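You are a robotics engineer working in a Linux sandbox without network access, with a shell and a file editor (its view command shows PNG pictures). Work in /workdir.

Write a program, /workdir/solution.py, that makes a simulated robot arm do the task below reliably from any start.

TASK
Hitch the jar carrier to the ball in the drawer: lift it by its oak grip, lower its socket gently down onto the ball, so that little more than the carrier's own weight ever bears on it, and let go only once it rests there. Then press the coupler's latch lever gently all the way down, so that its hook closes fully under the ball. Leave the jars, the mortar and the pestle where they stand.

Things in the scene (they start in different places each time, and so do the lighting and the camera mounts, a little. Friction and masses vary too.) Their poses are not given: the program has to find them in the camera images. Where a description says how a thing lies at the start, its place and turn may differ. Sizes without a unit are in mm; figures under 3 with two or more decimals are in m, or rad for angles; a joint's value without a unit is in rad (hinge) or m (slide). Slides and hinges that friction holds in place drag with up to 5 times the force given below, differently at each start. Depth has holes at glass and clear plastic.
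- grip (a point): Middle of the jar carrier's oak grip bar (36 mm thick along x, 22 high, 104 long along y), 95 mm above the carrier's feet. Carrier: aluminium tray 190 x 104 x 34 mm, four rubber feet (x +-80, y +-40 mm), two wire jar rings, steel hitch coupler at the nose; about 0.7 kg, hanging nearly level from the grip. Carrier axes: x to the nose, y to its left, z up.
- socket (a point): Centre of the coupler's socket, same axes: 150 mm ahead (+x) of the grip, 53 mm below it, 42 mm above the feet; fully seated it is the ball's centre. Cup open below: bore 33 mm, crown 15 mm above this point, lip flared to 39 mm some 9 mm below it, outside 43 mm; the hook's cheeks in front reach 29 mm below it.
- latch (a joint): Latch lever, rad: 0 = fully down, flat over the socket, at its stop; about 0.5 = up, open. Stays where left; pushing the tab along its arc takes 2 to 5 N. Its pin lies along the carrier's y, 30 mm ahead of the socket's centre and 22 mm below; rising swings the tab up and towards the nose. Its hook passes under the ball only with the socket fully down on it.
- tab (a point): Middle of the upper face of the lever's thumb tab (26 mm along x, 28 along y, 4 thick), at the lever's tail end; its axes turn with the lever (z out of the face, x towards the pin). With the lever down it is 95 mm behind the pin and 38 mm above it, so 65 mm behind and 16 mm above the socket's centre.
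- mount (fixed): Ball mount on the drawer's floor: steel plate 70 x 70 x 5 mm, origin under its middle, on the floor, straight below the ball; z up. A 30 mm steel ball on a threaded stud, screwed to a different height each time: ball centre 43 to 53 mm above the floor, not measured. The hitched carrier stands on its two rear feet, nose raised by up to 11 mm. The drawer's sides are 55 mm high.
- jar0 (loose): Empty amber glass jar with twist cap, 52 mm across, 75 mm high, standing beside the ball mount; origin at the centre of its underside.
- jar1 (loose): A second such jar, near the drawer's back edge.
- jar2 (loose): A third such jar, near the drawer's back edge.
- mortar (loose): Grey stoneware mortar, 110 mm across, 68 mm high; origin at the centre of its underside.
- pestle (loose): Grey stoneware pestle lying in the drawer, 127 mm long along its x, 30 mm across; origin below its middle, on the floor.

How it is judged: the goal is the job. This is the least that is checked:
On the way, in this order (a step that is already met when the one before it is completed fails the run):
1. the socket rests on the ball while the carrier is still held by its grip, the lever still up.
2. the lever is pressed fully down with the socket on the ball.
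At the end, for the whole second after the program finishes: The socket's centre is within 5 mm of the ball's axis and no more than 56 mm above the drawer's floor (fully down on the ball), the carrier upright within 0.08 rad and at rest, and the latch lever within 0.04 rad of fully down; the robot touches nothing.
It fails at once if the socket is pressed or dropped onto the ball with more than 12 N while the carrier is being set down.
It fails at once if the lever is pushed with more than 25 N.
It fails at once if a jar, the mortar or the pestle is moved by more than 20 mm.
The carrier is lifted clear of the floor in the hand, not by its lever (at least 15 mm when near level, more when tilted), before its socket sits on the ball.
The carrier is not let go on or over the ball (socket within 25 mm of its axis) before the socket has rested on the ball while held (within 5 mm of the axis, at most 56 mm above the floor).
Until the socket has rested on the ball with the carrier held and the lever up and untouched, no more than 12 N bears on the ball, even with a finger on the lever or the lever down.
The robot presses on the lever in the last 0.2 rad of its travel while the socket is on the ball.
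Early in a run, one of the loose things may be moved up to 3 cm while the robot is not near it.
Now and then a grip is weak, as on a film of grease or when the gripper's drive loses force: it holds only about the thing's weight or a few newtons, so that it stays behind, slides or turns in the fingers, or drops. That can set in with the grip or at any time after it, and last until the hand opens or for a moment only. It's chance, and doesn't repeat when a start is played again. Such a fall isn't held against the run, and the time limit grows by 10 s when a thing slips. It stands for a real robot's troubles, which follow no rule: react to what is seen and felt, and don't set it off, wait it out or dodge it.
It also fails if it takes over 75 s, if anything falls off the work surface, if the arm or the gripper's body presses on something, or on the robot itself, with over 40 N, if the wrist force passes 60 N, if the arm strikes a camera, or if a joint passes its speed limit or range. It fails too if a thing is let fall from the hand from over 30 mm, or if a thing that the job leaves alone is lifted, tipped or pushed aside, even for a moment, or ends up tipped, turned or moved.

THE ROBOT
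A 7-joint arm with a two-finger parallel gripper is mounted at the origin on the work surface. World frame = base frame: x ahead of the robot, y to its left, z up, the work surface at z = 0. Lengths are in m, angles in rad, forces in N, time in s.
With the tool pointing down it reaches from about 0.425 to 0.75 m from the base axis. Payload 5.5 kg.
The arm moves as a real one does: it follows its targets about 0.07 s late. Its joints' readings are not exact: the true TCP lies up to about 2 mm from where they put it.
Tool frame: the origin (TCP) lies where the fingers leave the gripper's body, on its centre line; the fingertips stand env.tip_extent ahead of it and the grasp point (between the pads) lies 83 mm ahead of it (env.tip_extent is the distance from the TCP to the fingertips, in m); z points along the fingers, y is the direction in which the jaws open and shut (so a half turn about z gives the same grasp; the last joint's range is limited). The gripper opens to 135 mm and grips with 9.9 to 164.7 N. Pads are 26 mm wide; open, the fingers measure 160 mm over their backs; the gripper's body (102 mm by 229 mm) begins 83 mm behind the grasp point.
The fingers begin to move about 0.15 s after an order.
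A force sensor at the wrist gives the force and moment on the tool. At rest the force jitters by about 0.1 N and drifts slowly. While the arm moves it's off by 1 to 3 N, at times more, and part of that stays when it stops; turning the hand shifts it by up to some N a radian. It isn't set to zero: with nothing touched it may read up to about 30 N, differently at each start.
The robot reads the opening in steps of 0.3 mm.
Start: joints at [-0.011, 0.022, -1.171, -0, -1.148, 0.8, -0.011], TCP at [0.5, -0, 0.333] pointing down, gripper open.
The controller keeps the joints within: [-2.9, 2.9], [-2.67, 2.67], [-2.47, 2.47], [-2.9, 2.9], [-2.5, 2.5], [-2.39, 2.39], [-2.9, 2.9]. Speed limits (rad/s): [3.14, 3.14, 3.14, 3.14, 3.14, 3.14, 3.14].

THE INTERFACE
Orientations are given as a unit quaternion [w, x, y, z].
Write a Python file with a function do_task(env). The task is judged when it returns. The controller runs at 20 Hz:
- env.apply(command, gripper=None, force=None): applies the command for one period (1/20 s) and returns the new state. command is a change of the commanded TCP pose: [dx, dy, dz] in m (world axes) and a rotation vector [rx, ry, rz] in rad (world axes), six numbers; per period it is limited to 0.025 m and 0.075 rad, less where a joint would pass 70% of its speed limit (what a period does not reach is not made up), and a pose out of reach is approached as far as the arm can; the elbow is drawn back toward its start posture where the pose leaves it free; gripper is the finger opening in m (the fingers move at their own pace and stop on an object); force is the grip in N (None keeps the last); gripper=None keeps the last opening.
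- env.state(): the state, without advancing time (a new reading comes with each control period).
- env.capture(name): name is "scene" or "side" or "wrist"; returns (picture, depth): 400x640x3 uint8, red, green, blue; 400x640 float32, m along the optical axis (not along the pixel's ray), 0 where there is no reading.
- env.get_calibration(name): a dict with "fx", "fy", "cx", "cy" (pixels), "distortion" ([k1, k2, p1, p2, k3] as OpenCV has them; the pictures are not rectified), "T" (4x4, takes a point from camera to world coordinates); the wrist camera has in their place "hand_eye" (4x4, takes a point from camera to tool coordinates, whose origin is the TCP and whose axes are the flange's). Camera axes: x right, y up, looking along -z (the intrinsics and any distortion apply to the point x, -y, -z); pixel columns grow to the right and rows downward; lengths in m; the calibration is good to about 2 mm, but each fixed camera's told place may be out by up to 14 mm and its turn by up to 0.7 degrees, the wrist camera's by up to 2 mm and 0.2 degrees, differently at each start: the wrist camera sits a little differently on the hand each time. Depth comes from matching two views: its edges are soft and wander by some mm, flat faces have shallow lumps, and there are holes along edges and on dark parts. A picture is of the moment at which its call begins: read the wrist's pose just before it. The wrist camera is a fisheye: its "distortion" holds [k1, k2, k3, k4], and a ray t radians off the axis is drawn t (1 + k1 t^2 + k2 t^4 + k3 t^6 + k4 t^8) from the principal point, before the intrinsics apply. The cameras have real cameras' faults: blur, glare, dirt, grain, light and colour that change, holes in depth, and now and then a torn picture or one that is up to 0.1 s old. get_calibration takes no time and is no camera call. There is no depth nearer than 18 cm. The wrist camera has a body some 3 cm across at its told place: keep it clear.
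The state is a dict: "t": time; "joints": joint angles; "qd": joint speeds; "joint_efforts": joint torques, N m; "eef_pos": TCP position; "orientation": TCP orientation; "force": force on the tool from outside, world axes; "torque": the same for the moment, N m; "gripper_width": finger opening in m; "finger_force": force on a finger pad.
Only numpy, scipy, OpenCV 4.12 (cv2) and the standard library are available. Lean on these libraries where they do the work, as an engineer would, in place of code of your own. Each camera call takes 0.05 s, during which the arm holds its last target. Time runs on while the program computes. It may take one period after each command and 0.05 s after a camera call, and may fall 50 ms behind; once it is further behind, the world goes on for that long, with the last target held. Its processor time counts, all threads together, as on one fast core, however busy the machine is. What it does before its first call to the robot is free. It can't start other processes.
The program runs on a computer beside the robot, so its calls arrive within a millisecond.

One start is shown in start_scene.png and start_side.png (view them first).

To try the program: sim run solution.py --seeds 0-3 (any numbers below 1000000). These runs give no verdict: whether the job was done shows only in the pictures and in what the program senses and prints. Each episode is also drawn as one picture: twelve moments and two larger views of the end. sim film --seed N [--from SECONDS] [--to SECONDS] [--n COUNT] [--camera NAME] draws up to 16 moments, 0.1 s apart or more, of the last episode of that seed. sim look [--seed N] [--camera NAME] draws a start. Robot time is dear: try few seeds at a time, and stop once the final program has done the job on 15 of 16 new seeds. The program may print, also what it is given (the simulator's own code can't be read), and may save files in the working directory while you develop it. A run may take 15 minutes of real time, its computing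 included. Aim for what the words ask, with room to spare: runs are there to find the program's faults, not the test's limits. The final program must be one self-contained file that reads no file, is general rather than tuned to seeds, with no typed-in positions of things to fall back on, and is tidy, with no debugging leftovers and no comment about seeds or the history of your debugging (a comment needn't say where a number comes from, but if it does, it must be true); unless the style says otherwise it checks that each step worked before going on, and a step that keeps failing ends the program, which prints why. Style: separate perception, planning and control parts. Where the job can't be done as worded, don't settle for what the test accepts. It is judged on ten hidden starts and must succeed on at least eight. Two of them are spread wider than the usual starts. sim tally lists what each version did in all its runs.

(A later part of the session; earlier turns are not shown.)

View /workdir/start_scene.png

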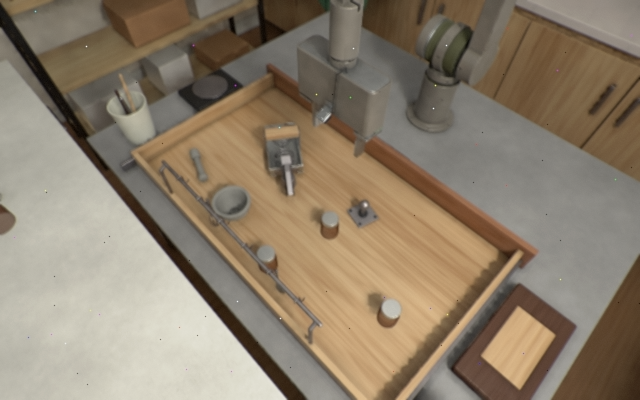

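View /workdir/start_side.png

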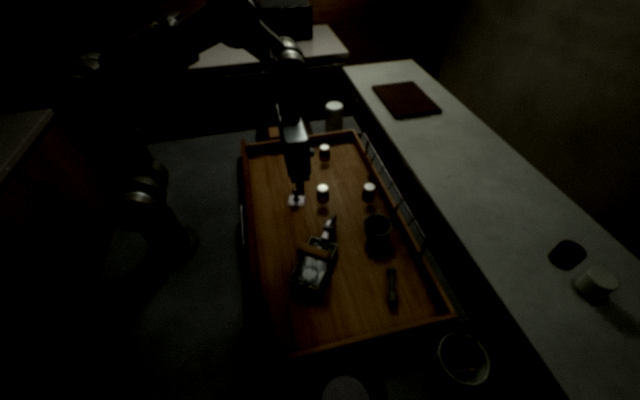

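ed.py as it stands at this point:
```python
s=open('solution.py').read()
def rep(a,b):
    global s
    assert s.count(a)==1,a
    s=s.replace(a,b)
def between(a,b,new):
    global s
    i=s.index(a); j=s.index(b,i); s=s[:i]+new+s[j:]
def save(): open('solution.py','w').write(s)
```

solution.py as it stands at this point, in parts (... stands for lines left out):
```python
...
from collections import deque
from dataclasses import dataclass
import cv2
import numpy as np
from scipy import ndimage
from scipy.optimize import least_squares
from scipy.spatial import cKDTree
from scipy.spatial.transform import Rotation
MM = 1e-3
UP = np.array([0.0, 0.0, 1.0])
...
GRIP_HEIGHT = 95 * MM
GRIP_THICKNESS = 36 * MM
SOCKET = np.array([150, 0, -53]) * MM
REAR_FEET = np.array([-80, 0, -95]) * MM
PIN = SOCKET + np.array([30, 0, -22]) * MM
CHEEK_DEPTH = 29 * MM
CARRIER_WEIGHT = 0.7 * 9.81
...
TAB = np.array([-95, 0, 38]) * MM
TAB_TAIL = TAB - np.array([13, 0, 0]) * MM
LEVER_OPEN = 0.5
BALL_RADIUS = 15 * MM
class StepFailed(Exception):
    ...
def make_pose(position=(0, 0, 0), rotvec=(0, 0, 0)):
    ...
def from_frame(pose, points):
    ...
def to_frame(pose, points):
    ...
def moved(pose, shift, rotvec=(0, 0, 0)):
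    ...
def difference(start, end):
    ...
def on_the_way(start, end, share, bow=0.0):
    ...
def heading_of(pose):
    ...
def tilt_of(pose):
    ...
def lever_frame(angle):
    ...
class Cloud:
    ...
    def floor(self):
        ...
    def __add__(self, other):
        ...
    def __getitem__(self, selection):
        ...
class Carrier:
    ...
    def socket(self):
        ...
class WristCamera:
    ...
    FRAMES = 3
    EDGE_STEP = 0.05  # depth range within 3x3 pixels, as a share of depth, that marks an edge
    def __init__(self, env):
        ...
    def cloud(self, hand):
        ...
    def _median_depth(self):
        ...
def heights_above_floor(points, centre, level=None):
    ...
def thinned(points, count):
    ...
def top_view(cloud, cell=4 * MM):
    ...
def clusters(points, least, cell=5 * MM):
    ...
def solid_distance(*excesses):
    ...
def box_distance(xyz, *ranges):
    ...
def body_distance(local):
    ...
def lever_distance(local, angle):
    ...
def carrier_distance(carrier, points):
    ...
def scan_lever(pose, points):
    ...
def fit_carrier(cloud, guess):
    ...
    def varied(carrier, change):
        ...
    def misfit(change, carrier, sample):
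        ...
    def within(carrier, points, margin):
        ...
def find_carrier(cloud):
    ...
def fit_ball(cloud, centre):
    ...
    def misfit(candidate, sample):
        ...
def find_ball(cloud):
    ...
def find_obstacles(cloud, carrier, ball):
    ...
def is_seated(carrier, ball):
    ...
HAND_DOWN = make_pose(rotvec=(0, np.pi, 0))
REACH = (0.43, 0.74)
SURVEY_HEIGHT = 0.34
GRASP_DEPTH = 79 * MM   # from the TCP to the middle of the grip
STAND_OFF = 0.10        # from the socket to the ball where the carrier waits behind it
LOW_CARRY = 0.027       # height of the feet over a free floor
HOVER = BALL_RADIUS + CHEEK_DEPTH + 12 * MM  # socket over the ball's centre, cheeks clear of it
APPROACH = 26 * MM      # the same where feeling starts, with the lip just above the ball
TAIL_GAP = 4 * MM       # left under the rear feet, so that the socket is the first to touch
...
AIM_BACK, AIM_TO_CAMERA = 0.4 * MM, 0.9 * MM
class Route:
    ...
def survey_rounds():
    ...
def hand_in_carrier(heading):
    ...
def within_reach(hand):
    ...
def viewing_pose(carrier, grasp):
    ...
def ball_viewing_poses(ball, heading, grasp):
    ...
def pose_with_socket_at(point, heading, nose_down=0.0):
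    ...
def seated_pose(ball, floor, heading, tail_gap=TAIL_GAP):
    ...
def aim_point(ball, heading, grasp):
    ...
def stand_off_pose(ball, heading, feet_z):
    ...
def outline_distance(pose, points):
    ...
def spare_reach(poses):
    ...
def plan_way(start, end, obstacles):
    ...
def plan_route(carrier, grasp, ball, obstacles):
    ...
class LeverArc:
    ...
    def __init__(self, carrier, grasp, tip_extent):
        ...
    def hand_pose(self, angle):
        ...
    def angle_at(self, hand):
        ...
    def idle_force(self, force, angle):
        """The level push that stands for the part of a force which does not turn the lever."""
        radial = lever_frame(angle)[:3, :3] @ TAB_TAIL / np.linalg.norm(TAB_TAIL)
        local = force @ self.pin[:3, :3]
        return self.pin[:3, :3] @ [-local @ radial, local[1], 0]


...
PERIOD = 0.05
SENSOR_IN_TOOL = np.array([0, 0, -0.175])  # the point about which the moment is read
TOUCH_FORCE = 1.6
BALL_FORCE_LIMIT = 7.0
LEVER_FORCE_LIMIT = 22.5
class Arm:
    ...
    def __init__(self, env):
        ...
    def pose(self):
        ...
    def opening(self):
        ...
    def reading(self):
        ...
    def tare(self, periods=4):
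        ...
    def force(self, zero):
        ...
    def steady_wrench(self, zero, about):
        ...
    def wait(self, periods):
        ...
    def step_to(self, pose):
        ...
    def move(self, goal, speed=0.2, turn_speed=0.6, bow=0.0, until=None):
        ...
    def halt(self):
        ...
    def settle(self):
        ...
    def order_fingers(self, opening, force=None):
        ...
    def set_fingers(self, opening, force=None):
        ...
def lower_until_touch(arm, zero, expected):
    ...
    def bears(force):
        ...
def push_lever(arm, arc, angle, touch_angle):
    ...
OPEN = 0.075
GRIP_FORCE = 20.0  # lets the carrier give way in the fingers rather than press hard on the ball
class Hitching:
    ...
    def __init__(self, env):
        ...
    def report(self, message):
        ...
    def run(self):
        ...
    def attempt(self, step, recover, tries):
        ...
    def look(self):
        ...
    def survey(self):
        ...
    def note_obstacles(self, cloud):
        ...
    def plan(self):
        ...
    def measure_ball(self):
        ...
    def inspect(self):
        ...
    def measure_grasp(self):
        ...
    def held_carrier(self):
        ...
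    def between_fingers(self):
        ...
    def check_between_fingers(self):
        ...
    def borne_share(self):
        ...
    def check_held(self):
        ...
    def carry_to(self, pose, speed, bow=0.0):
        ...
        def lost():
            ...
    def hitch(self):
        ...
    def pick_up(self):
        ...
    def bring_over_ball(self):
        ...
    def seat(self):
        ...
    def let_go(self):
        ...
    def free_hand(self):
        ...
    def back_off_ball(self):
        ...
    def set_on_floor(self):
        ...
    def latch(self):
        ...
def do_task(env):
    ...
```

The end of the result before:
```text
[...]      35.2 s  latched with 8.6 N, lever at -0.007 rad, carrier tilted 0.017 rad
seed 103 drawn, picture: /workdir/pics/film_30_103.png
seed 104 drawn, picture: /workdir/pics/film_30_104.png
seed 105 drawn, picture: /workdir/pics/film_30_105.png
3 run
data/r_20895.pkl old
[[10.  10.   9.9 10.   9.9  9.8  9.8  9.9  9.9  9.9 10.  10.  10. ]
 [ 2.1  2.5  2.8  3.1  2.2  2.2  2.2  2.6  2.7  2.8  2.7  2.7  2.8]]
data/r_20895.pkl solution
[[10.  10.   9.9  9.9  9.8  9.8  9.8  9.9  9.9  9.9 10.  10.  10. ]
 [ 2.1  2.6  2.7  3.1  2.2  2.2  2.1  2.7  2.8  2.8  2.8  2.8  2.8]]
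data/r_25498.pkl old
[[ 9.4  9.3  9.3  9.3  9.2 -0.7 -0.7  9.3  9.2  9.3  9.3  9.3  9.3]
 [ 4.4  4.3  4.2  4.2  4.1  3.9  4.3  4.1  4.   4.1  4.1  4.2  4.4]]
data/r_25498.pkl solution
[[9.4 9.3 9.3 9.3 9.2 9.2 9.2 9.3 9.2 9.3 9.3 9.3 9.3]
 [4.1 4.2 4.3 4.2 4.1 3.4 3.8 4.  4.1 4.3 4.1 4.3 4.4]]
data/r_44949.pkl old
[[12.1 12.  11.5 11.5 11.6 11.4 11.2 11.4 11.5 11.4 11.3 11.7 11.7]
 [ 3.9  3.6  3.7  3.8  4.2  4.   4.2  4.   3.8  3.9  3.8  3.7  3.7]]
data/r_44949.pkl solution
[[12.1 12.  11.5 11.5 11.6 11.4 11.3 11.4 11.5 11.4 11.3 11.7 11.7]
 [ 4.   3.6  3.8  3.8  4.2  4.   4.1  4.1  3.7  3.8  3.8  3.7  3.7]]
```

```bash
cd /workdir; sed -n '/^# Planning/,/^# Task/p' solution.py; python3 - <<'E'
import re,ast
s=open('solution.py').read()
for n in set(re.findall(r'def (\w+)',s))|set(re.findall(r'^([A-Z_]+) =',s,re.M)):
    if len(re.findall(r'\b'+n+r'\b',s))<2: print('unused',n)
E
```

```bash
cd /workdir; python3 - <<'E'
from ed import *
rep('''"""The level push that stands for the part of a force which does not turn the lever."""''','''"""The part of a force that does not turn the lever, laid level: the way to give in."""''')
save()
E
sim run solution.py --seeds 2000-2007
```

```text
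# Planning
# ----------------------------------------------------------------------------

HAND_DOWN = make_pose(rotvec=(0, np.pi, 0))
REACH = (0.43, 0.74)
SURVEY_HEIGHT = 0.34
GRASP_DEPTH = 79 * MM   # from the TCP to the middle of the grip
STAND_OFF = 0.10        # from the socket to the ball where the carrier waits behind it
LOW_CARRY = 0.027       # height of the feet over a free floor
HOVER = BALL_RADIUS + CHEEK_DEPTH + 12 * MM  # socket over the ball's centre, cheeks clear of it
APPROACH = 26 * MM      # the same where feeling starts, with the lip just above the ball
TAIL_GAP = 4 * MM       # left under the rear feet, so that the socket is the first to touch
# Seen from one side, the cup appears nearer the camera than touching its bore shows it to be.
AIM_BACK, AIM_TO_CAMERA = 0.4 * MM, 0.9 * MM


@dataclass
class Route:
    heading: float   # of the hitched carrier
    lift: float      # height of the feet on the way to the stand-off
    bow: np.ndarray  # how far the middle of that way lies off the straight line


def survey_rounds():
    """Pairs of hand poses; from each pair the wrist camera covers the arm's working area."""
    return [[moved(HAND_DOWN, (x, y, SURVEY_HEIGHT)), moved(HAND_DOWN, (x, -y, SURVEY_HEIGHT))]
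            for x, y in ((0.66, -0.14), (0.62, 0.28), (0.7, -0.06))]


def hand_in_carrier(heading):
    """The grasp on the grip: of the two possible ones, that with the lesser turn of the wrist."""
    side = 1 if np.sin(heading) > -0.3 else -1
    grasp = make_pose(GRASP_DEPTH * UP)
    grasp[:3, :3] = [[0, side, 0], [side, 0, 0], [0, 0, -1]]
    return grasp


def within_reach(hand):
    radius = np.linalg.norm(hand[:2, 3])
    return moved(hand, np.r_[hand[:2, 3] * (np.clip(radius, *REACH) / radius - 1), 0])


def viewing_pose(carrier, grasp):
    """A hand pose clear of the carrier from which the fingers hide none of it."""
    middle = make_pose(from_frame(carrier.pose, np.array([0.06, 0, 0])),
                       heading_of(carrier.pose) * UP)
    return within_reach(middle @ grasp @ make_pose((-0.05, 0, -0.07)))


def ball_viewing_poses(ball, heading, grasp):
    """Hand poses near the one for hitching, so that most calibration errors cancel."""
    hover = pose_with_socket_at(ball + HOVER * UP, heading)
    return [within_reach(hover @ make_pose((advance, 0, 0)) @ grasp)
            for advance in (0.06, 0.0, 0.03, 0.09, 0.12)]


def pose_with_socket_at(point, heading, nose_down=0.0):
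    return make_pose(point, heading * UP) @ make_pose(rotvec=(0, nose_down, 0)) @ make_pose(-SOCKET)


def seated_pose(ball, floor, heading, tail_gap=TAIL_GAP):
    """The carrier on the ball, pitched so that its rear feet are just above the floor."""
    nose_rise = ball[2] - floor - (SOCKET - REAR_FEET)[2]
    return pose_with_socket_at(ball, heading, (tail_gap - nose_rise) / (SOCKET - REAR_FEET)[0])


def aim_point(ball, heading, grasp):
    """Where the socket is seen when it is centred on the ball."""
    offset = AIM_TO_CAMERA * grasp[:3, 0] - [AIM_BACK, 0, 0]
    return from_frame(make_pose(ball, heading * UP), offset)


def stand_off_pose(ball, heading, feet_z):
    pose = pose_with_socket_at(ball, heading) @ make_pose((-STAND_OFF, 0, 0))
    pose[2, 3] = feet_z + GRIP_HEIGHT
    return pose


def outline_distance(pose, points):
    """Horizontal distance from points to the outline of a level carrier."""
    x, y, _ = to_frame(make_pose(pose[:3, 3], heading_of(pose) * UP), points).T
    return np.minimum(box_distance((x, y), (-0.095, 0.098), (-0.055, 0.055)),
                      box_distance((x, y), (0.095, 0.213), (-0.022, 0.022)))


def spare_reach(poses):
    radii = [np.linalg.norm(pose[:2, 3]) for pose in poses]
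    return min(min(radii) - REACH[0], REACH[1] - max(radii))


def plan_way(start, end, obstacles):
    """The lift and bow of the lowest way between two carrier poses, round things or over them."""
    margins = np.clip(outline_distance(start, obstacles.points) - 3 * MM, 0.008, 0.02)
    sideways = np.cross(UP, end[:3, 3] - start[:3, 3])
    sideways /= max(np.linalg.norm(sideways), MM)
    ways = []
    for bow in np.outer((0, 0.03, -0.03, 0.06, -0.06, 0.1, -0.1), sideways):
        poses = [on_the_way(start, end, share, bow) for share in np.linspace(0, 1, 14)]
        if ways and spare_reach(poses[1:-1]) < 0:
            continue
        gaps = np.min([outline_distance(pose, obstacles.points) for pose in poses], axis=0)
        in_the_way = obstacles.heights[gaps < margins]
        if len(in_the_way) == 0:
            return LOW_CARRY, bow
        ways.append((LOW_CARRY + round(in_the_way.max(), 2), bow))
    return min(ways, key=lambda way: way[0])


def plan_route(carrier, grasp, ball, obstacles):
    """The hitch heading with room around the carrier, a low way there and little turning."""
    obstacles = top_view(obstacles, 8 * MM)
    around = np.linspace(0, 2 * np.pi, 12)
    rim = ball + BALL_RADIUS * np.c_[np.cos(around), np.sin(around), np.ones(12)]
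    with_ball = obstacles + Cloud(rim, rim[:, 2] - obstacles.floor)
    best, best_cost = None, np.inf
    for turn in np.radians(sorted(range(-120, 121, 5), key=abs)):
        heading = heading_of(carrier.pose) + turn
        hitched = pose_with_socket_at(ball, heading)
        waiting = stand_off_pose(ball, heading, obstacles.floor)
        wrist_turn = np.linalg.norm(difference(HAND_DOWN, hitched @ grasp)[1])
        reach = spare_reach([hitched, waiting])
        room = min(outline_distance(pose, obstacles.points).min() for pose in (hitched, waiting))
        cost = 0.02 * abs(turn) - min(room, 0.06) - 0.5 * min(reach, 0.05)
        if wrist_turn > 1.9 or reach < 0 or room < 0.006 or cost > best_cost:
            continue
        lift, bow = plan_way(carrier.pose, waiting, with_ball)
        cost += 0.25 * (lift - LOW_CARRY)
        if cost < best_cost:
            best, best_cost = Route(heading, lift, bow), cost
    if best is None:
        raise StepFailed("there is no free place within reach for the hitched carrier")
    return best


class LeverArc:
    """The arc along which the upright, closed fingers push the tail edge of the tab."""

    def __init__(self, carrier, grasp, tip_extent):
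        self.pin = carrier.pose @ make_pose(PIN)
        self.hand_at_edge = grasp.copy()
        self.hand_at_edge[:3, 3] = [grasp[0, 3] + 5 * MM, 0, tip_extent]

    def hand_pose(self, angle):
        edge = lever_frame(angle)[:3, :3] @ TAB_TAIL
        return self.pin @ make_pose(edge) @ self.hand_at_edge

    def angle_at(self, hand):
        """The lever angle at which the tab's edge is level with the fingertips."""
        height = to_frame(self.pin, hand[:3, 3])[2] - self.hand_at_edge[2, 3]
        radius = np.linalg.norm(TAB_TAIL)
        return np.arcsin(np.clip(height / radius, -1, 1)) - np.arcsin(TAB_TAIL[2] / radius)

    def idle_force(self, force, angle):
        """The level push that stands for the part of a force which does not turn the lever."""
        radial = lever_frame(angle)[:3, :3] @ TAB_TAIL / np.linalg.norm(TAB_TAIL)
        local = force @ self.pin[:3, :3]
        return self.pin[:3, :3] @ [-local @ radial, local[1], 0]


# ----------------------------------------------------------------------------
# Control
# ----------------------------------------------------------------------------

PERIOD = 0.05
SENSOR_IN_TOOL = np.array([0, 0, -0.175])  # the point about which the moment is read
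TOUCH_FORCE = 1.6
BALL_FORCE_LIMIT = 7.0
LEVER_FORCE_LIMIT = 22.5


class Arm:
    """Cartesian moves, the gripper and the force sensor."""

    def __init__(self, env):
        self.env = env
        self.target = self.pose

    @property
    def pose(self):
        state = self.env.state()
        w, x, y, z = state["orientation"]
        return make_pose(state["eef_pos"], Rotation.from_quat([x, y, z, w]).as_rotvec())

    @property
    def opening(self):
        return self.env.state()["gripper_width"]

    def reading(self):
        """The sensor's force and moment in tool axes, in which its offset is nearly constant."""
        state = self.env.state()
        return np.array([state["force"], state["torque"]]) @ self.pose[:3, :3]

    def tare(self, periods=4):
        readings = []
        for _ in range(periods):
            self.wait(1)
            readings.append(self.reading())
        return np.mean(readings, axis=0)

    def force(self, zero):
        """The force on the tool in world axes, counted from a tare."""
        return self.pose[:3, :3] @ (self.reading() - zero)[0]

    def steady_wrench(self, zero, about):
        """The mean force, and moment about a point, over a short wait, counted from a tare."""
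        force, moment = (self.tare() - zero) @ self.pose[:3, :3].T
        return force, moment + np.cross(from_frame(self.pose, SENSOR_IN_TOOL) - about, force)

    def wait(self, periods):
        for _ in range(periods):
            self.env.apply(np.zeros(6))

    def step_to(self, pose):
        self.env.apply(np.concatenate(difference(self.target, pose)))
        self.target = pose

    def move(self, goal, speed=0.2, turn_speed=0.6, bow=0.0, until=None):
        """A smooth move at these mean speeds. True if `until` ended it early."""
        start = self.target
        length, angle = np.linalg.norm(difference(start, goal), axis=1)
        duration = max((length + 2 * np.linalg.norm(bow)) / speed, angle / turn_speed, 0.4)
        for u in np.linspace(0, 1, int(np.ceil(duration / PERIOD)) + 1)[1:]:
            self.step_to(on_the_way(start, goal, u ** 3 * (10 - 15 * u + 6 * u ** 2), bow))
            if until is not None and until():
                return True
        return False

    def halt(self):
        """Take the target back to where the arm is, so that it does not press on."""
        self.step_to(self.pose)

    def settle(self):
        """Wait until the arm has come to rest at its target."""
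        self.wait(2)
        for _ in range(10):
            before = self.pose
            self.wait(2)
            error = np.linalg.norm(difference(self.pose, self.target)[0])
            if np.linalg.norm(difference(before, self.pose)[0]) < 0.25 * MM and error < 2 * MM:
                return
        if error > 8 * MM:
            raise StepFailed("the arm does not reach its target")

    def order_fingers(self, opening, force=None):
        self.env.apply(np.zeros(6), gripper=opening, force=force)

    def set_fingers(self, opening, force=None):
        """Move the fingers and wait until they have stopped."""
        self.order_fingers(opening, force)
        self.wait(4)
        for _ in range(20):
            before = self.opening
            self.wait(3)
            if abs(self.opening - before) < 0.5 * MM:
                return


def lower_until_touch(arm, zero, expected):
    """Go down until something bears from below, or well past the expected distance.

    The hand slows to a creep near that distance and under load, and gives way to side
    forces, so that the socket's flare can steer it onto the ball.
    """
    def bears(force):
        return force[2] > TOUCH_FORCE + 0.8 * np.linalg.norm(force[:2])

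    start, speed = arm.pose[2, 3], 0.0
    for _ in range(200):
        force = arm.force(zero)
        if bears(force):
            arm.wait(2)
            force, speed = arm.force(zero), 0.0
        left = expected - (start - arm.pose[2, 3])
        load, side = np.linalg.norm(force), np.linalg.norm(force[:2])
        if bears(force) or load > BALL_FORCE_LIMIT or left < -6 * MM:
            return
        speed = min(speed + 3 * MM,
                    MM * np.interp(left / MM, (1.5, 5, 13, 19), (2, 7, 7, 14)),
                    MM * np.interp(load, (1.0, 1.8, 3.5), (14, 3, 0)))
        give_way = MM * np.interp(side, (0.9, 2.5), (0, 3)) * force[:2] / max(side, 0.1)
        arm.step_to(moved(arm.target, PERIOD * np.r_[give_way, -speed]))


def push_lever(arm, arc, angle, touch_angle):
    """Follow the arc down until the force rises above the lever's drag. Returns that force."""
    zero = arm.tare()
    forces, given_way = deque(maxlen=14), np.zeros(3)
    reached = arc.angle_at(arm.pose)
    while reached > -0.06 and angle > -0.12:
        angle -= min(np.interp(abs(reached - touch_angle), (0.04, 0.1), (0.004, 0.009)),
                     np.interp(reached, (0.015, 0.08), (0.001, 0.009)))
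        arm.step_to(moved(arc.hand_pose(angle), given_way))
        force, reached = arm.force(zero), arc.angle_at(arm.pose)
        given_way += 0.8 * MM * PERIOD * arc.idle_force(force, reached)
        given_way *= 4 * MM / max(np.linalg.norm(given_way), 4 * MM)
        forces.append(np.linalg.norm(force))
        rise = forces[-1] - np.median(forces)
        at_stop = reached < 0.03 and rise > 2.5
        if forces[-1] > LEVER_FORCE_LIMIT or (min(forces) > 1.2 and (at_stop or rise > 7)):
            break
    arm.wait(1)
    return np.linalg.norm(arm.force(zero))


# ----------------------------------------------------------------------------
# Task
unused do_task
unused __add__
unused __getitem__
```

```text
seed 2000: ran (51.69 s, 1.49 s of it while the program computed)
  peaks (forces smoothed over 0.04 s; joint_speed as a share of its limit): {'wrist_N': 12.65, 'joint_speed': 0.39}
  printed:
      5.5 s  ball found at 49 mm height
     10.4 s  hitch failed: the grip is not between the fingers
     18.7 s  hitch failed: the grip is not between the fingers
     27.1 s  carrier lifted
     37.0 s  socket rests on the ball with 2.8 N
     50.4 s  latched with 12.9 N, lever at -0.007 rad, carrier tilted 0.029 rad
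seed 2001: ran (36.22 s, 0.97 s of it while the program computed)
  peaks (forces smoothed over 0.04 s; joint_speed as a share of its limit): {'wrist_N': 8.3, 'joint_speed': 0.38}
  printed:
      6.2 s  ball found at 47 mm height
     12.0 s  carrier lifted
     22.1 s  socket rests on the ball with 3.4 N
     34.9 s  latched with 8.5 N, lever at -0.008 rad, carrier tilted 0.017 rad
seed 2002: ran (37.41 s, 1.06 s of it while the program computed)
  peaks (forces smoothed over 0.04 s; joint_speed as a share of its limit): {'wrist_N': 10.5, 'joint_speed': 0.44}
  printed:
      6.0 s  ball found at 50 mm height
     12.8 s  carrier lifted
     23.8 s  socket rests on the ball with 3.1 N
     36.1 s  latched with 7.9 N, lever at -0.006 rad, carrier tilted 0.029 rad
seed 2003: ran (36.68 s, 0.98 s of it while the program computed)
  peaks (forces smoothed over 0.04 s; joint_speed as a share of its limit): {'wrist_N': 14.38, 'joint_speed': 0.37}
  printed:
      6.0 s  ball found at 53 mm height
     12.6 s  carrier lifted
     23.5 s  socket rests on the ball with 2.0 N
     35.4 s  latched with 14.2 N, lever at -0.008 rad, carrier tilted 0.040 rad
seed 2004: ran (34.2 s, 0.85 s of it while the program computed)
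  peaks (forces smoothed over 0.04 s; joint_speed as a share of its limit): {'wrist_N': 10.49, 'joint_speed': 0.43}
  printed:
      6.0 s  ball found at 48 mm height
     11.5 s  carrier lifted
     21.3 s  socket rests on the ball with 3.4 N
     32.9 s  latched with 6.7 N, lever at -0.006 rad, carrier tilted 0.021 rad
seed 2005: ran (37.15 s, 1.1 s of it while the program computed)
  peaks (forces smoothed over 0.04 s; joint_speed as a share of its limit): {'wrist_N': 10.43, 'joint_speed': 0.42}
  printed:
      5.7 s  ball found at 43 mm height
     12.4 s  carrier lifted
     23.3 s  socket rests on the ball with 2.8 N
     35.9 s  latched with 6.9 N, lever at -0.007 rad, carrier tilted 0.002 rad
seed 2006: ran (37.18 s, 1.13 s of it while the program computed)
  peaks (forces smoothed over 0.04 s; joint_speed as a share of its limit): {'wrist_N': 12.9, 'joint_speed': 0.44}
  printed:
      5.8 s  ball found at 46 mm height
     12.7 s  carrier lifted
     23.3 s  socket rests on the ball with 3.4 N
     35.9 s  latched with 12.9 N, lever at -0.006 rad, carrier tilted 0.012 rad
seed 2007: ran (44.28 s, 1.33 s of it while the program computed)
  peaks (forces smoothed over 0.04 s; joint_speed as a share of its limit): {'wrist_N': 17.05, 'joint_speed': 0.42}
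  printed:
      6.0 s  ball found at 46 mm height
     11.8 s  hitch failed: the grip is not between the fingers
     20.7 s  carrier lifted
     30.9 s  socket rests on the ball with 2.5 N
     43.0 s  latched with 7.5 N, lever at -0.006 rad, carrier tilted 0.014 rad
seed 2000 drawn, picture: /workdir/pics/film_38_2000.png
seed 2001 drawn, picture: /workdir/pics/film_38_2001.png
seed 2002 drawn, picture: /workdir/pics/film_38_2002.png
seed 2003 drawn, picture: /workdir/pics/film_38_2003.png
seed 2004 drawn, picture: /workdir/pics/film_38_2004.png
seed 2005 drawn, picture: /workdir/pics/film_38_2005.png
seed 2006 drawn, picture: /workdir/pics/film_38_2006.png
seed 2007 drawn, picture: /workdir/pics/film_38_2007.png
8 run
```

```bash
cd /workdir; sim run solution.py --seeds 2008-2015; python3 - <<'E'
import cv2,glob,numpy as np
for name,rng in (('m.png',range(2000,2008)),('m2.png',range(2008,2016))):
    T=[]
    for s in rng:
        im=cv2.imread(glob.glob(f'pics/film_*_{s}.png')[0])
        t=np.hstack([im[:225,:300],im[450:675,900:],cv2.resize(im[780:1005,150:450],(300,225))]); cv2.putText(t,str(s),(605,20),0,.6,(0,255,255),2); T.append(t)
    cv2.imwrite(name,np.vstack([np.hstack(T[i:i+2]) for i in (0,2,4,6)]))
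E
```

View /workdir/m.png

View /workdir/m2.png

```text
seed 2008: ran (36.89 s, 1.09 s of it while the program computed)
  peaks (forces smoothed over 0.04 s; joint_speed as a share of its limit): {'wrist_N': 13.43, 'joint_speed': 0.41}
  printed:
      5.8 s  ball found at 46 mm height
     12.3 s  carrier lifted
     22.7 s  socket rests on the ball with 3.1 N
     35.6 s  latched with 13.3 N, lever at -0.007 rad, carrier tilted 0.012 rad
seed 2009: ran (38.01 s, 1.11 s of it while the program computed)
  peaks (forces smoothed over 0.04 s; joint_speed as a share of its limit): {'wrist_N': 11.31, 'joint_speed': 0.42}
  printed:
      6.0 s  ball found at 47 mm height
     12.7 s  carrier lifted
     24.0 s  socket rests on the ball with 3.1 N
     36.7 s  latched with 11.3 N, lever at -0.006 rad, carrier tilted 0.017 rad
seed 2010: ran (36.14 s, 1.14 s of it while the program computed)
  peaks (forces smoothed over 0.04 s; joint_speed as a share of its limit): {'wrist_N': 12.76, 'joint_speed': 0.38}
  printed:
      5.9 s  ball found at 51 mm height
     12.1 s  carrier lifted
     22.6 s  socket rests on the ball with 3.8 N
     34.8 s  latched with 12.6 N, lever at -0.006 rad, carrier tilted 0.034 rad
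seed 2011: ran (35.86 s, 0.96 s of it while the program computed)
  peaks (forces smoothed over 0.04 s; joint_speed as a share of its limit): {'wrist_N': 9.47, 'joint_speed': 0.5}
  printed:
      5.7 s  ball found at 50 mm height
     11.6 s  carrier lifted
     21.8 s  socket rests on the ball with 3.2 N
     34.6 s  latched with 8.8 N, lever at -0.007 rad, carrier tilted 0.030 rad
seed 2012: ran (35.43 s, 0.82 s of it while the program computed)
  peaks (forces smoothed over 0.04 s; joint_speed as a share of its limit): {'wrist_N': 9.93, 'joint_speed': 0.37}
  printed:
      5.5 s  ball found at 51 mm height
     11.0 s  carrier lifted
     21.0 s  socket rests on the ball with 3.4 N
     34.1 s  latched with 9.0 N, lever at -0.007 rad, carrier tilted 0.033 rad
seed 2013: ran (37.92 s, 1.02 s of it while the program computed)
  peaks (forces smoothed over 0.04 s; joint_speed as a share of its limit): {'wrist_N': 13.5, 'joint_speed': 0.38}
  printed:
      5.9 s  ball found at 52 mm height
     12.9 s  carrier lifted
     24.1 s  socket rests on the ball with 2.8 N
     36.6 s  latched with 13.3 N, lever at -0.006 rad, carrier tilted 0.038 rad
seed 2014: ran (35.56 s, 0.96 s of it while the program computed)
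  peaks (forces smoothed over 0.04 s; joint_speed as a share of its limit): {'wrist_N': 11.97, 'joint_speed': 0.41}
  printed:
      5.4 s  ball found at 51 mm height
     11.7 s  carrier lifted
     21.9 s  socket rests on the ball with 3.4 N
     34.3 s  latched with 8.8 N, lever at -0.007 rad, carrier tilted 0.035 rad
seed 2015: ran (37.18 s, 0.93 s of it while the program computed)
  peaks (forces smoothed over 0.04 s; joint_speed as a share of its limit): {'wrist_N': 11.58, 'joint_speed': 0.37}
  printed:
      5.2 s  ball found at 44 mm height
     11.2 s  carrier lifted
     22.1 s  socket rests on the ball with 3.2 N
     35.9 s  latched with 10.4 N, lever at -0.006 rad, carrier tilted 0.006 rad
seed 2008 drawn, picture: /workdir/pics/film_46_2008.png
seed 2009 drawn, picture: /workdir/pics/film_46_2009.png
seed 2010 drawn, picture: /workdir/pics/film_46_2010.png
seed 2011 drawn, picture: /workdir/pics/film_46_2011.png
seed 2012 drawn, picture: /workdir/pics/film_46_2012.png
seed 2013 drawn, picture: /workdir/pics/film_46_2013.png
seed 2014 drawn, picture: /workdir/pics/film_46_2014.png
seed 2015 drawn, picture: /workdir/pics/film_46_2015.png
8 run
```

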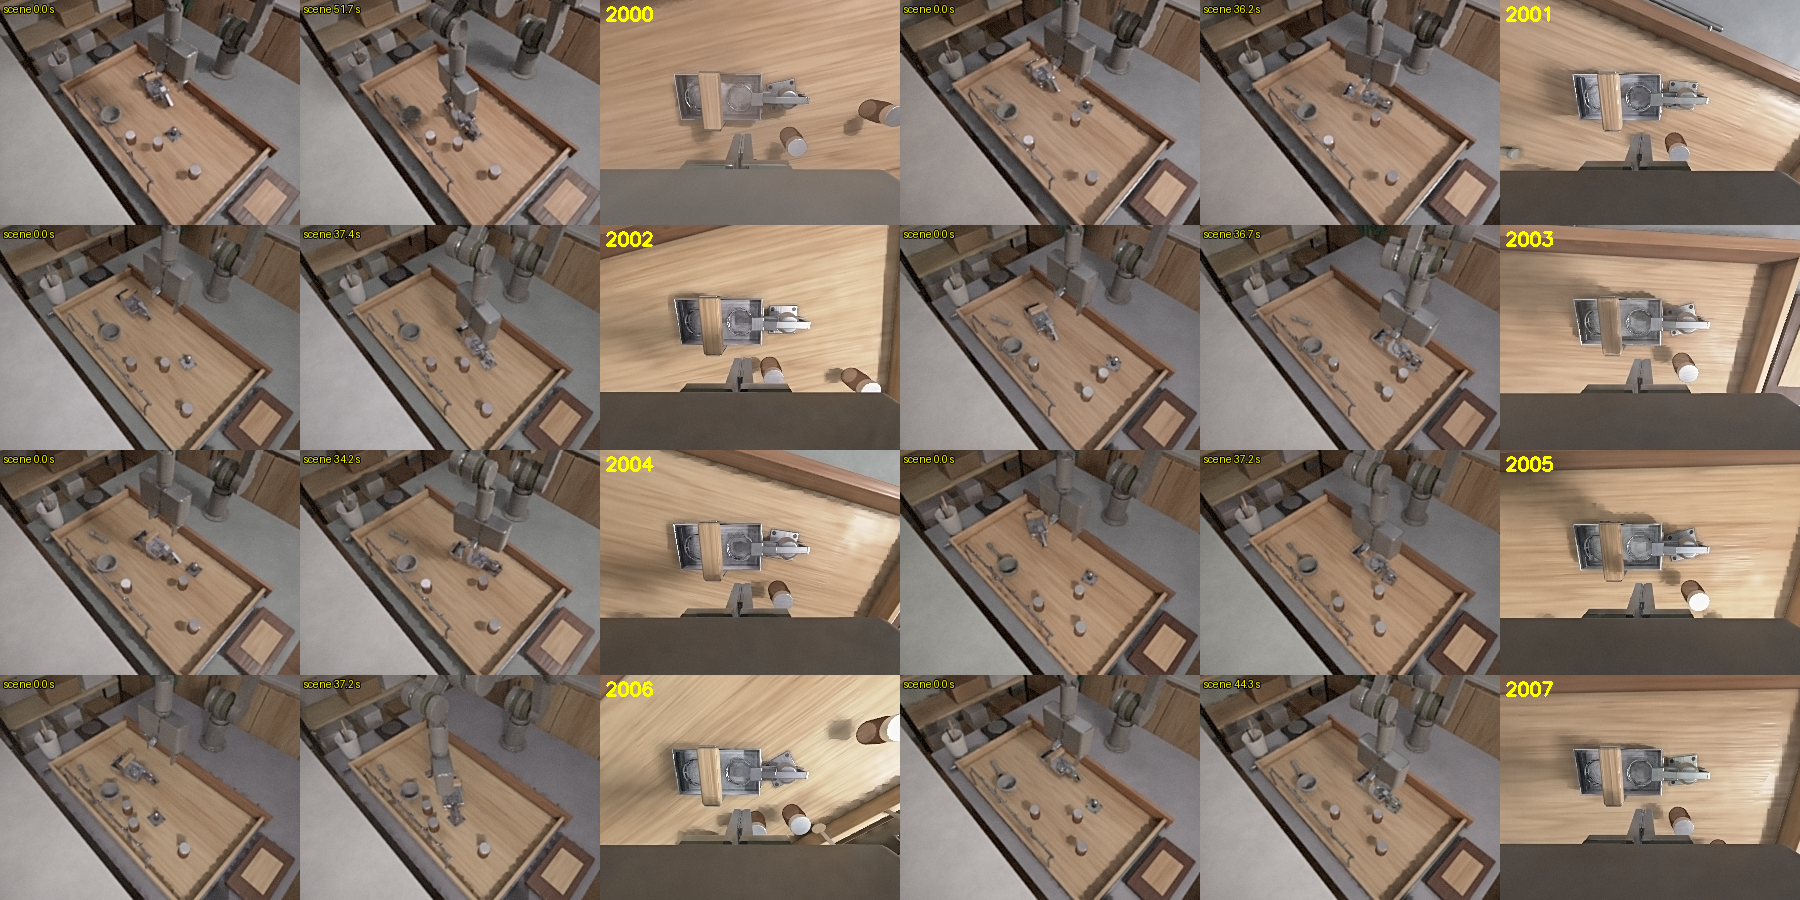

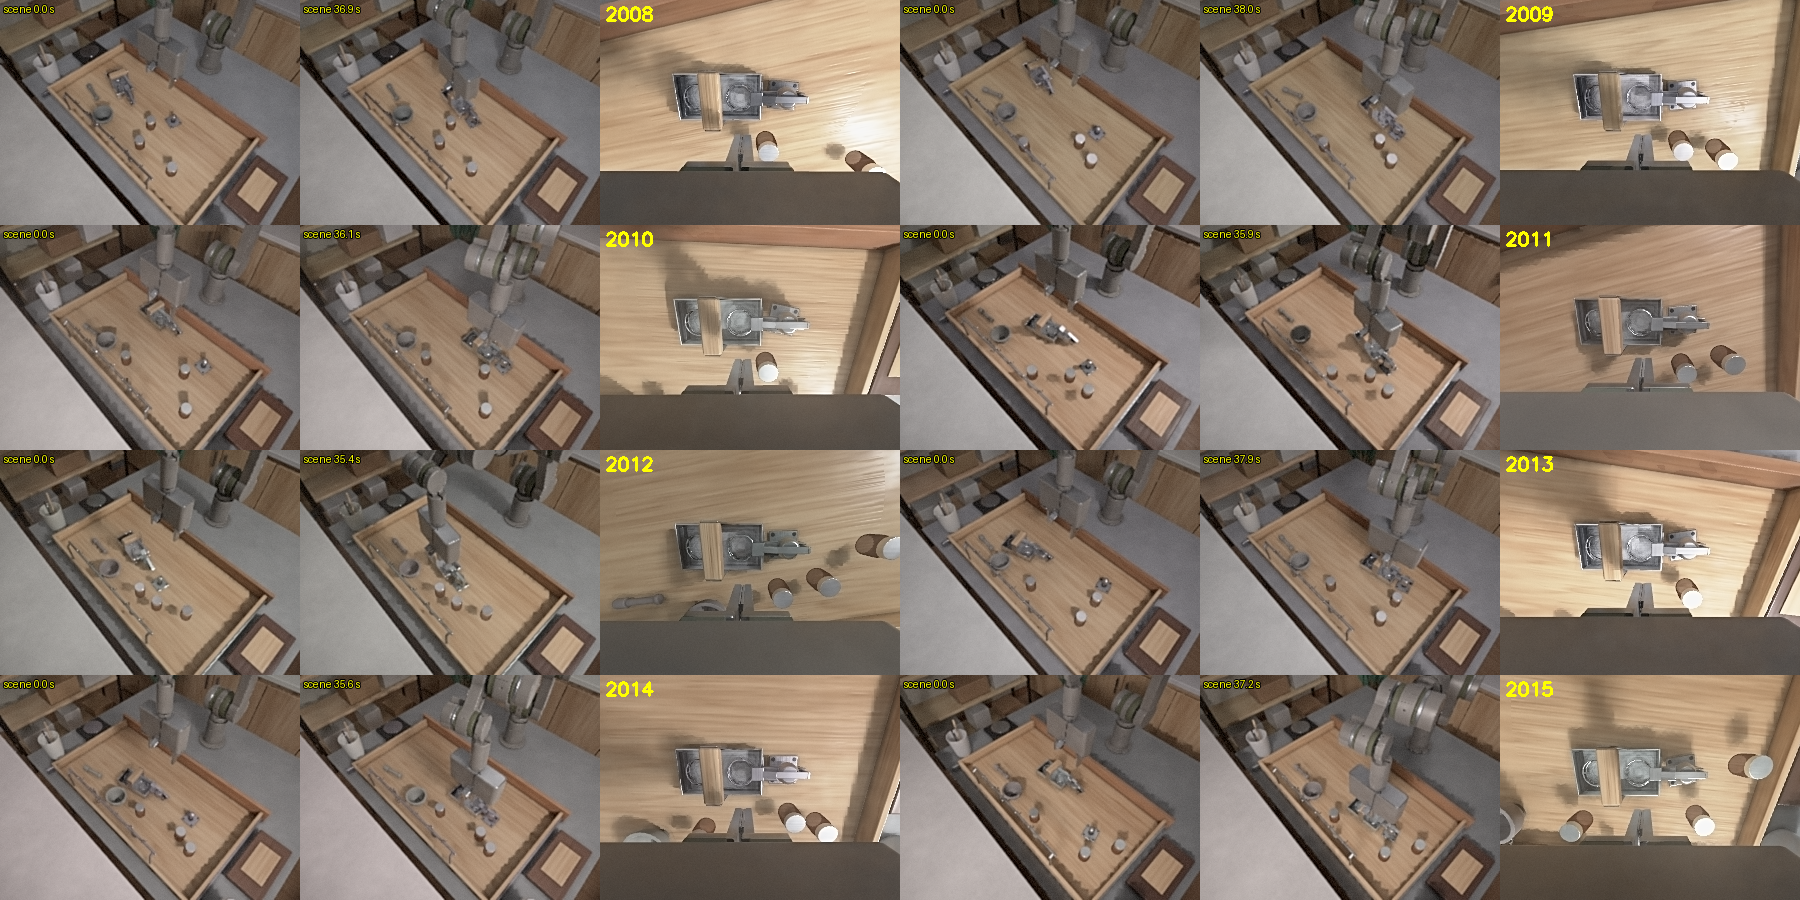

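```bash
cd /workdir; sim film --seed 2007 --from 10 --to 25 --n 16 --camera wrist > o.txt; cp $(awk '{print $2}' o.txt) m.png; sim tally | tail -15; mkdir -p dev; mv a?.py cal.py cut.py dev.py ed.py exp.py hooks.py inj.py lib.py old.py part?.py probe?.py tr.py wrap.py data o.txt m2.png dev/; rm -rf __pycache__; ls
```

View /workdir/m.png

```text
version 1, probe0.py: 1 runs, on seeds 0; peak wrist force 0 N, highest fall 0 mm, largest shift of a thing to be left alone 0 mm
version 2, probe1.py: 1 runs, on seeds 0; peak wrist force 3 N, highest fall 0 mm, largest shift of a thing to be left alone 0 mm
version 3, dev.py: 1 runs, on seeds 0; peak wrist force 10 N, highest fall 0 mm, largest shift of a thing to be left alone 0 mm
version 4, dev.py: 1 runs, on seeds 0; peak wrist force 17 N, highest fall 1 mm, largest shift of a thing to be left alone 0 mm
version 5, dev.py: 4 runs, on seeds 0-3; peak wrist force 21 N, highest fall 1 mm, largest shift of a thing to be left alone 0 mm
version 6, dev.py: 2 runs, on seeds 0-1; peak wrist force 17 N, highest fall 0 mm, largest shift of a thing to be left alone 0 mm
version 7, dev.py: 3 runs, on seeds 0,2,4; peak wrist force 11 N, highest fall 0 mm, largest shift of a thing to be left alone 0 mm
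version 8, dev.py: 6 runs, on seeds 2-3,5,7-9; peak wrist force 14 N, highest fall 0 mm, largest shift of a thing to be left alone 0 mm
version 9, dev.py: 4 runs, on seeds 2,5,7-8; peak wrist force 14 N, highest fall 35 mm, largest shift of a thing to be left alone 0 mm
version 10, solution.py: 4 runs, on seeds 100-103; peak wrist force 12 N, highest fall 0 mm, largest shift of a thing to be left alone 0 mm
version 11, dev.py: 3 runs, on seeds 103-105; peak wrist force 13 N, highest fall 0 mm, largest shift of a thing to be left alone 0 mm
version 12, solution.py as it stands: 16 runs, on seeds 2000-2015; peak wrist force 17 N, highest fall 0 mm, largest shift of a thing to be left alone 0 mm
dev
m.png
pics
solution.py
start_scene.png
start_side.png
```

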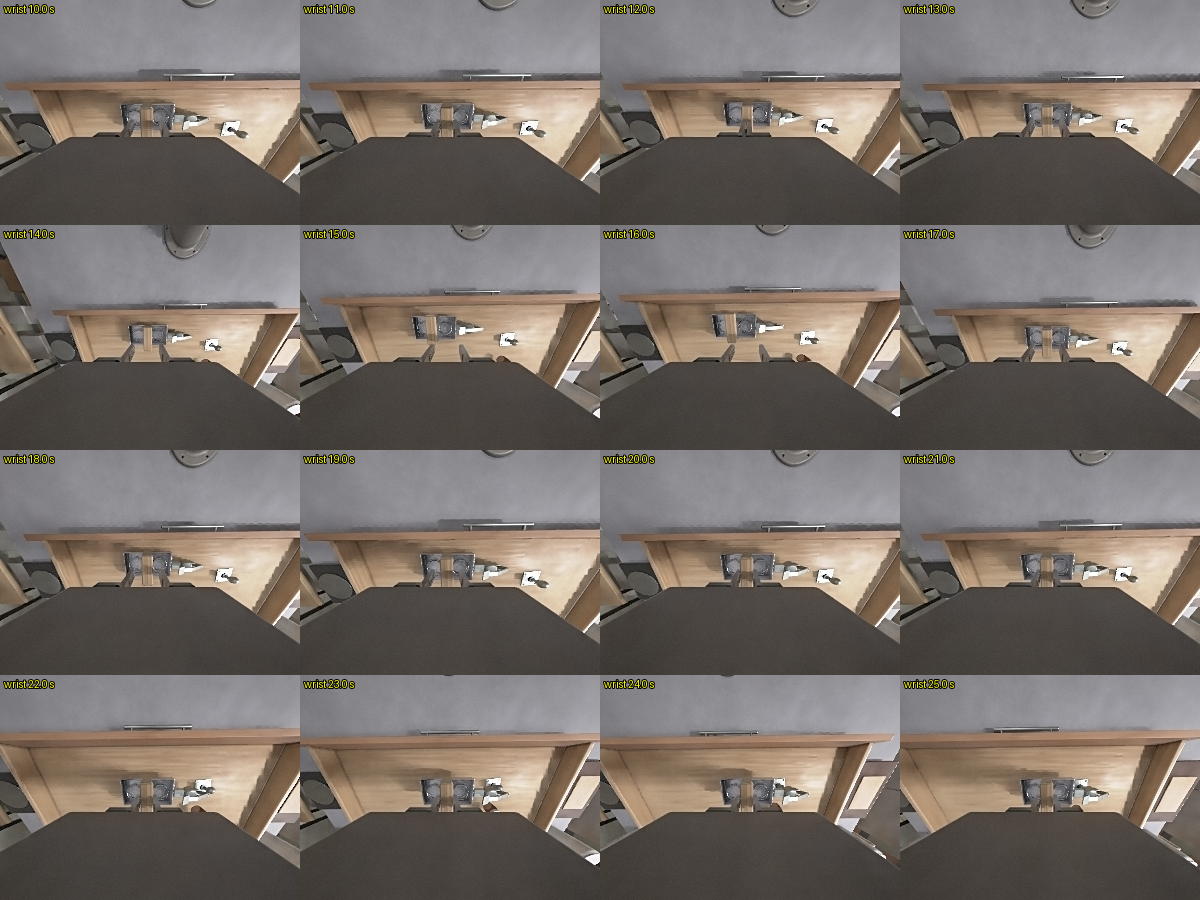

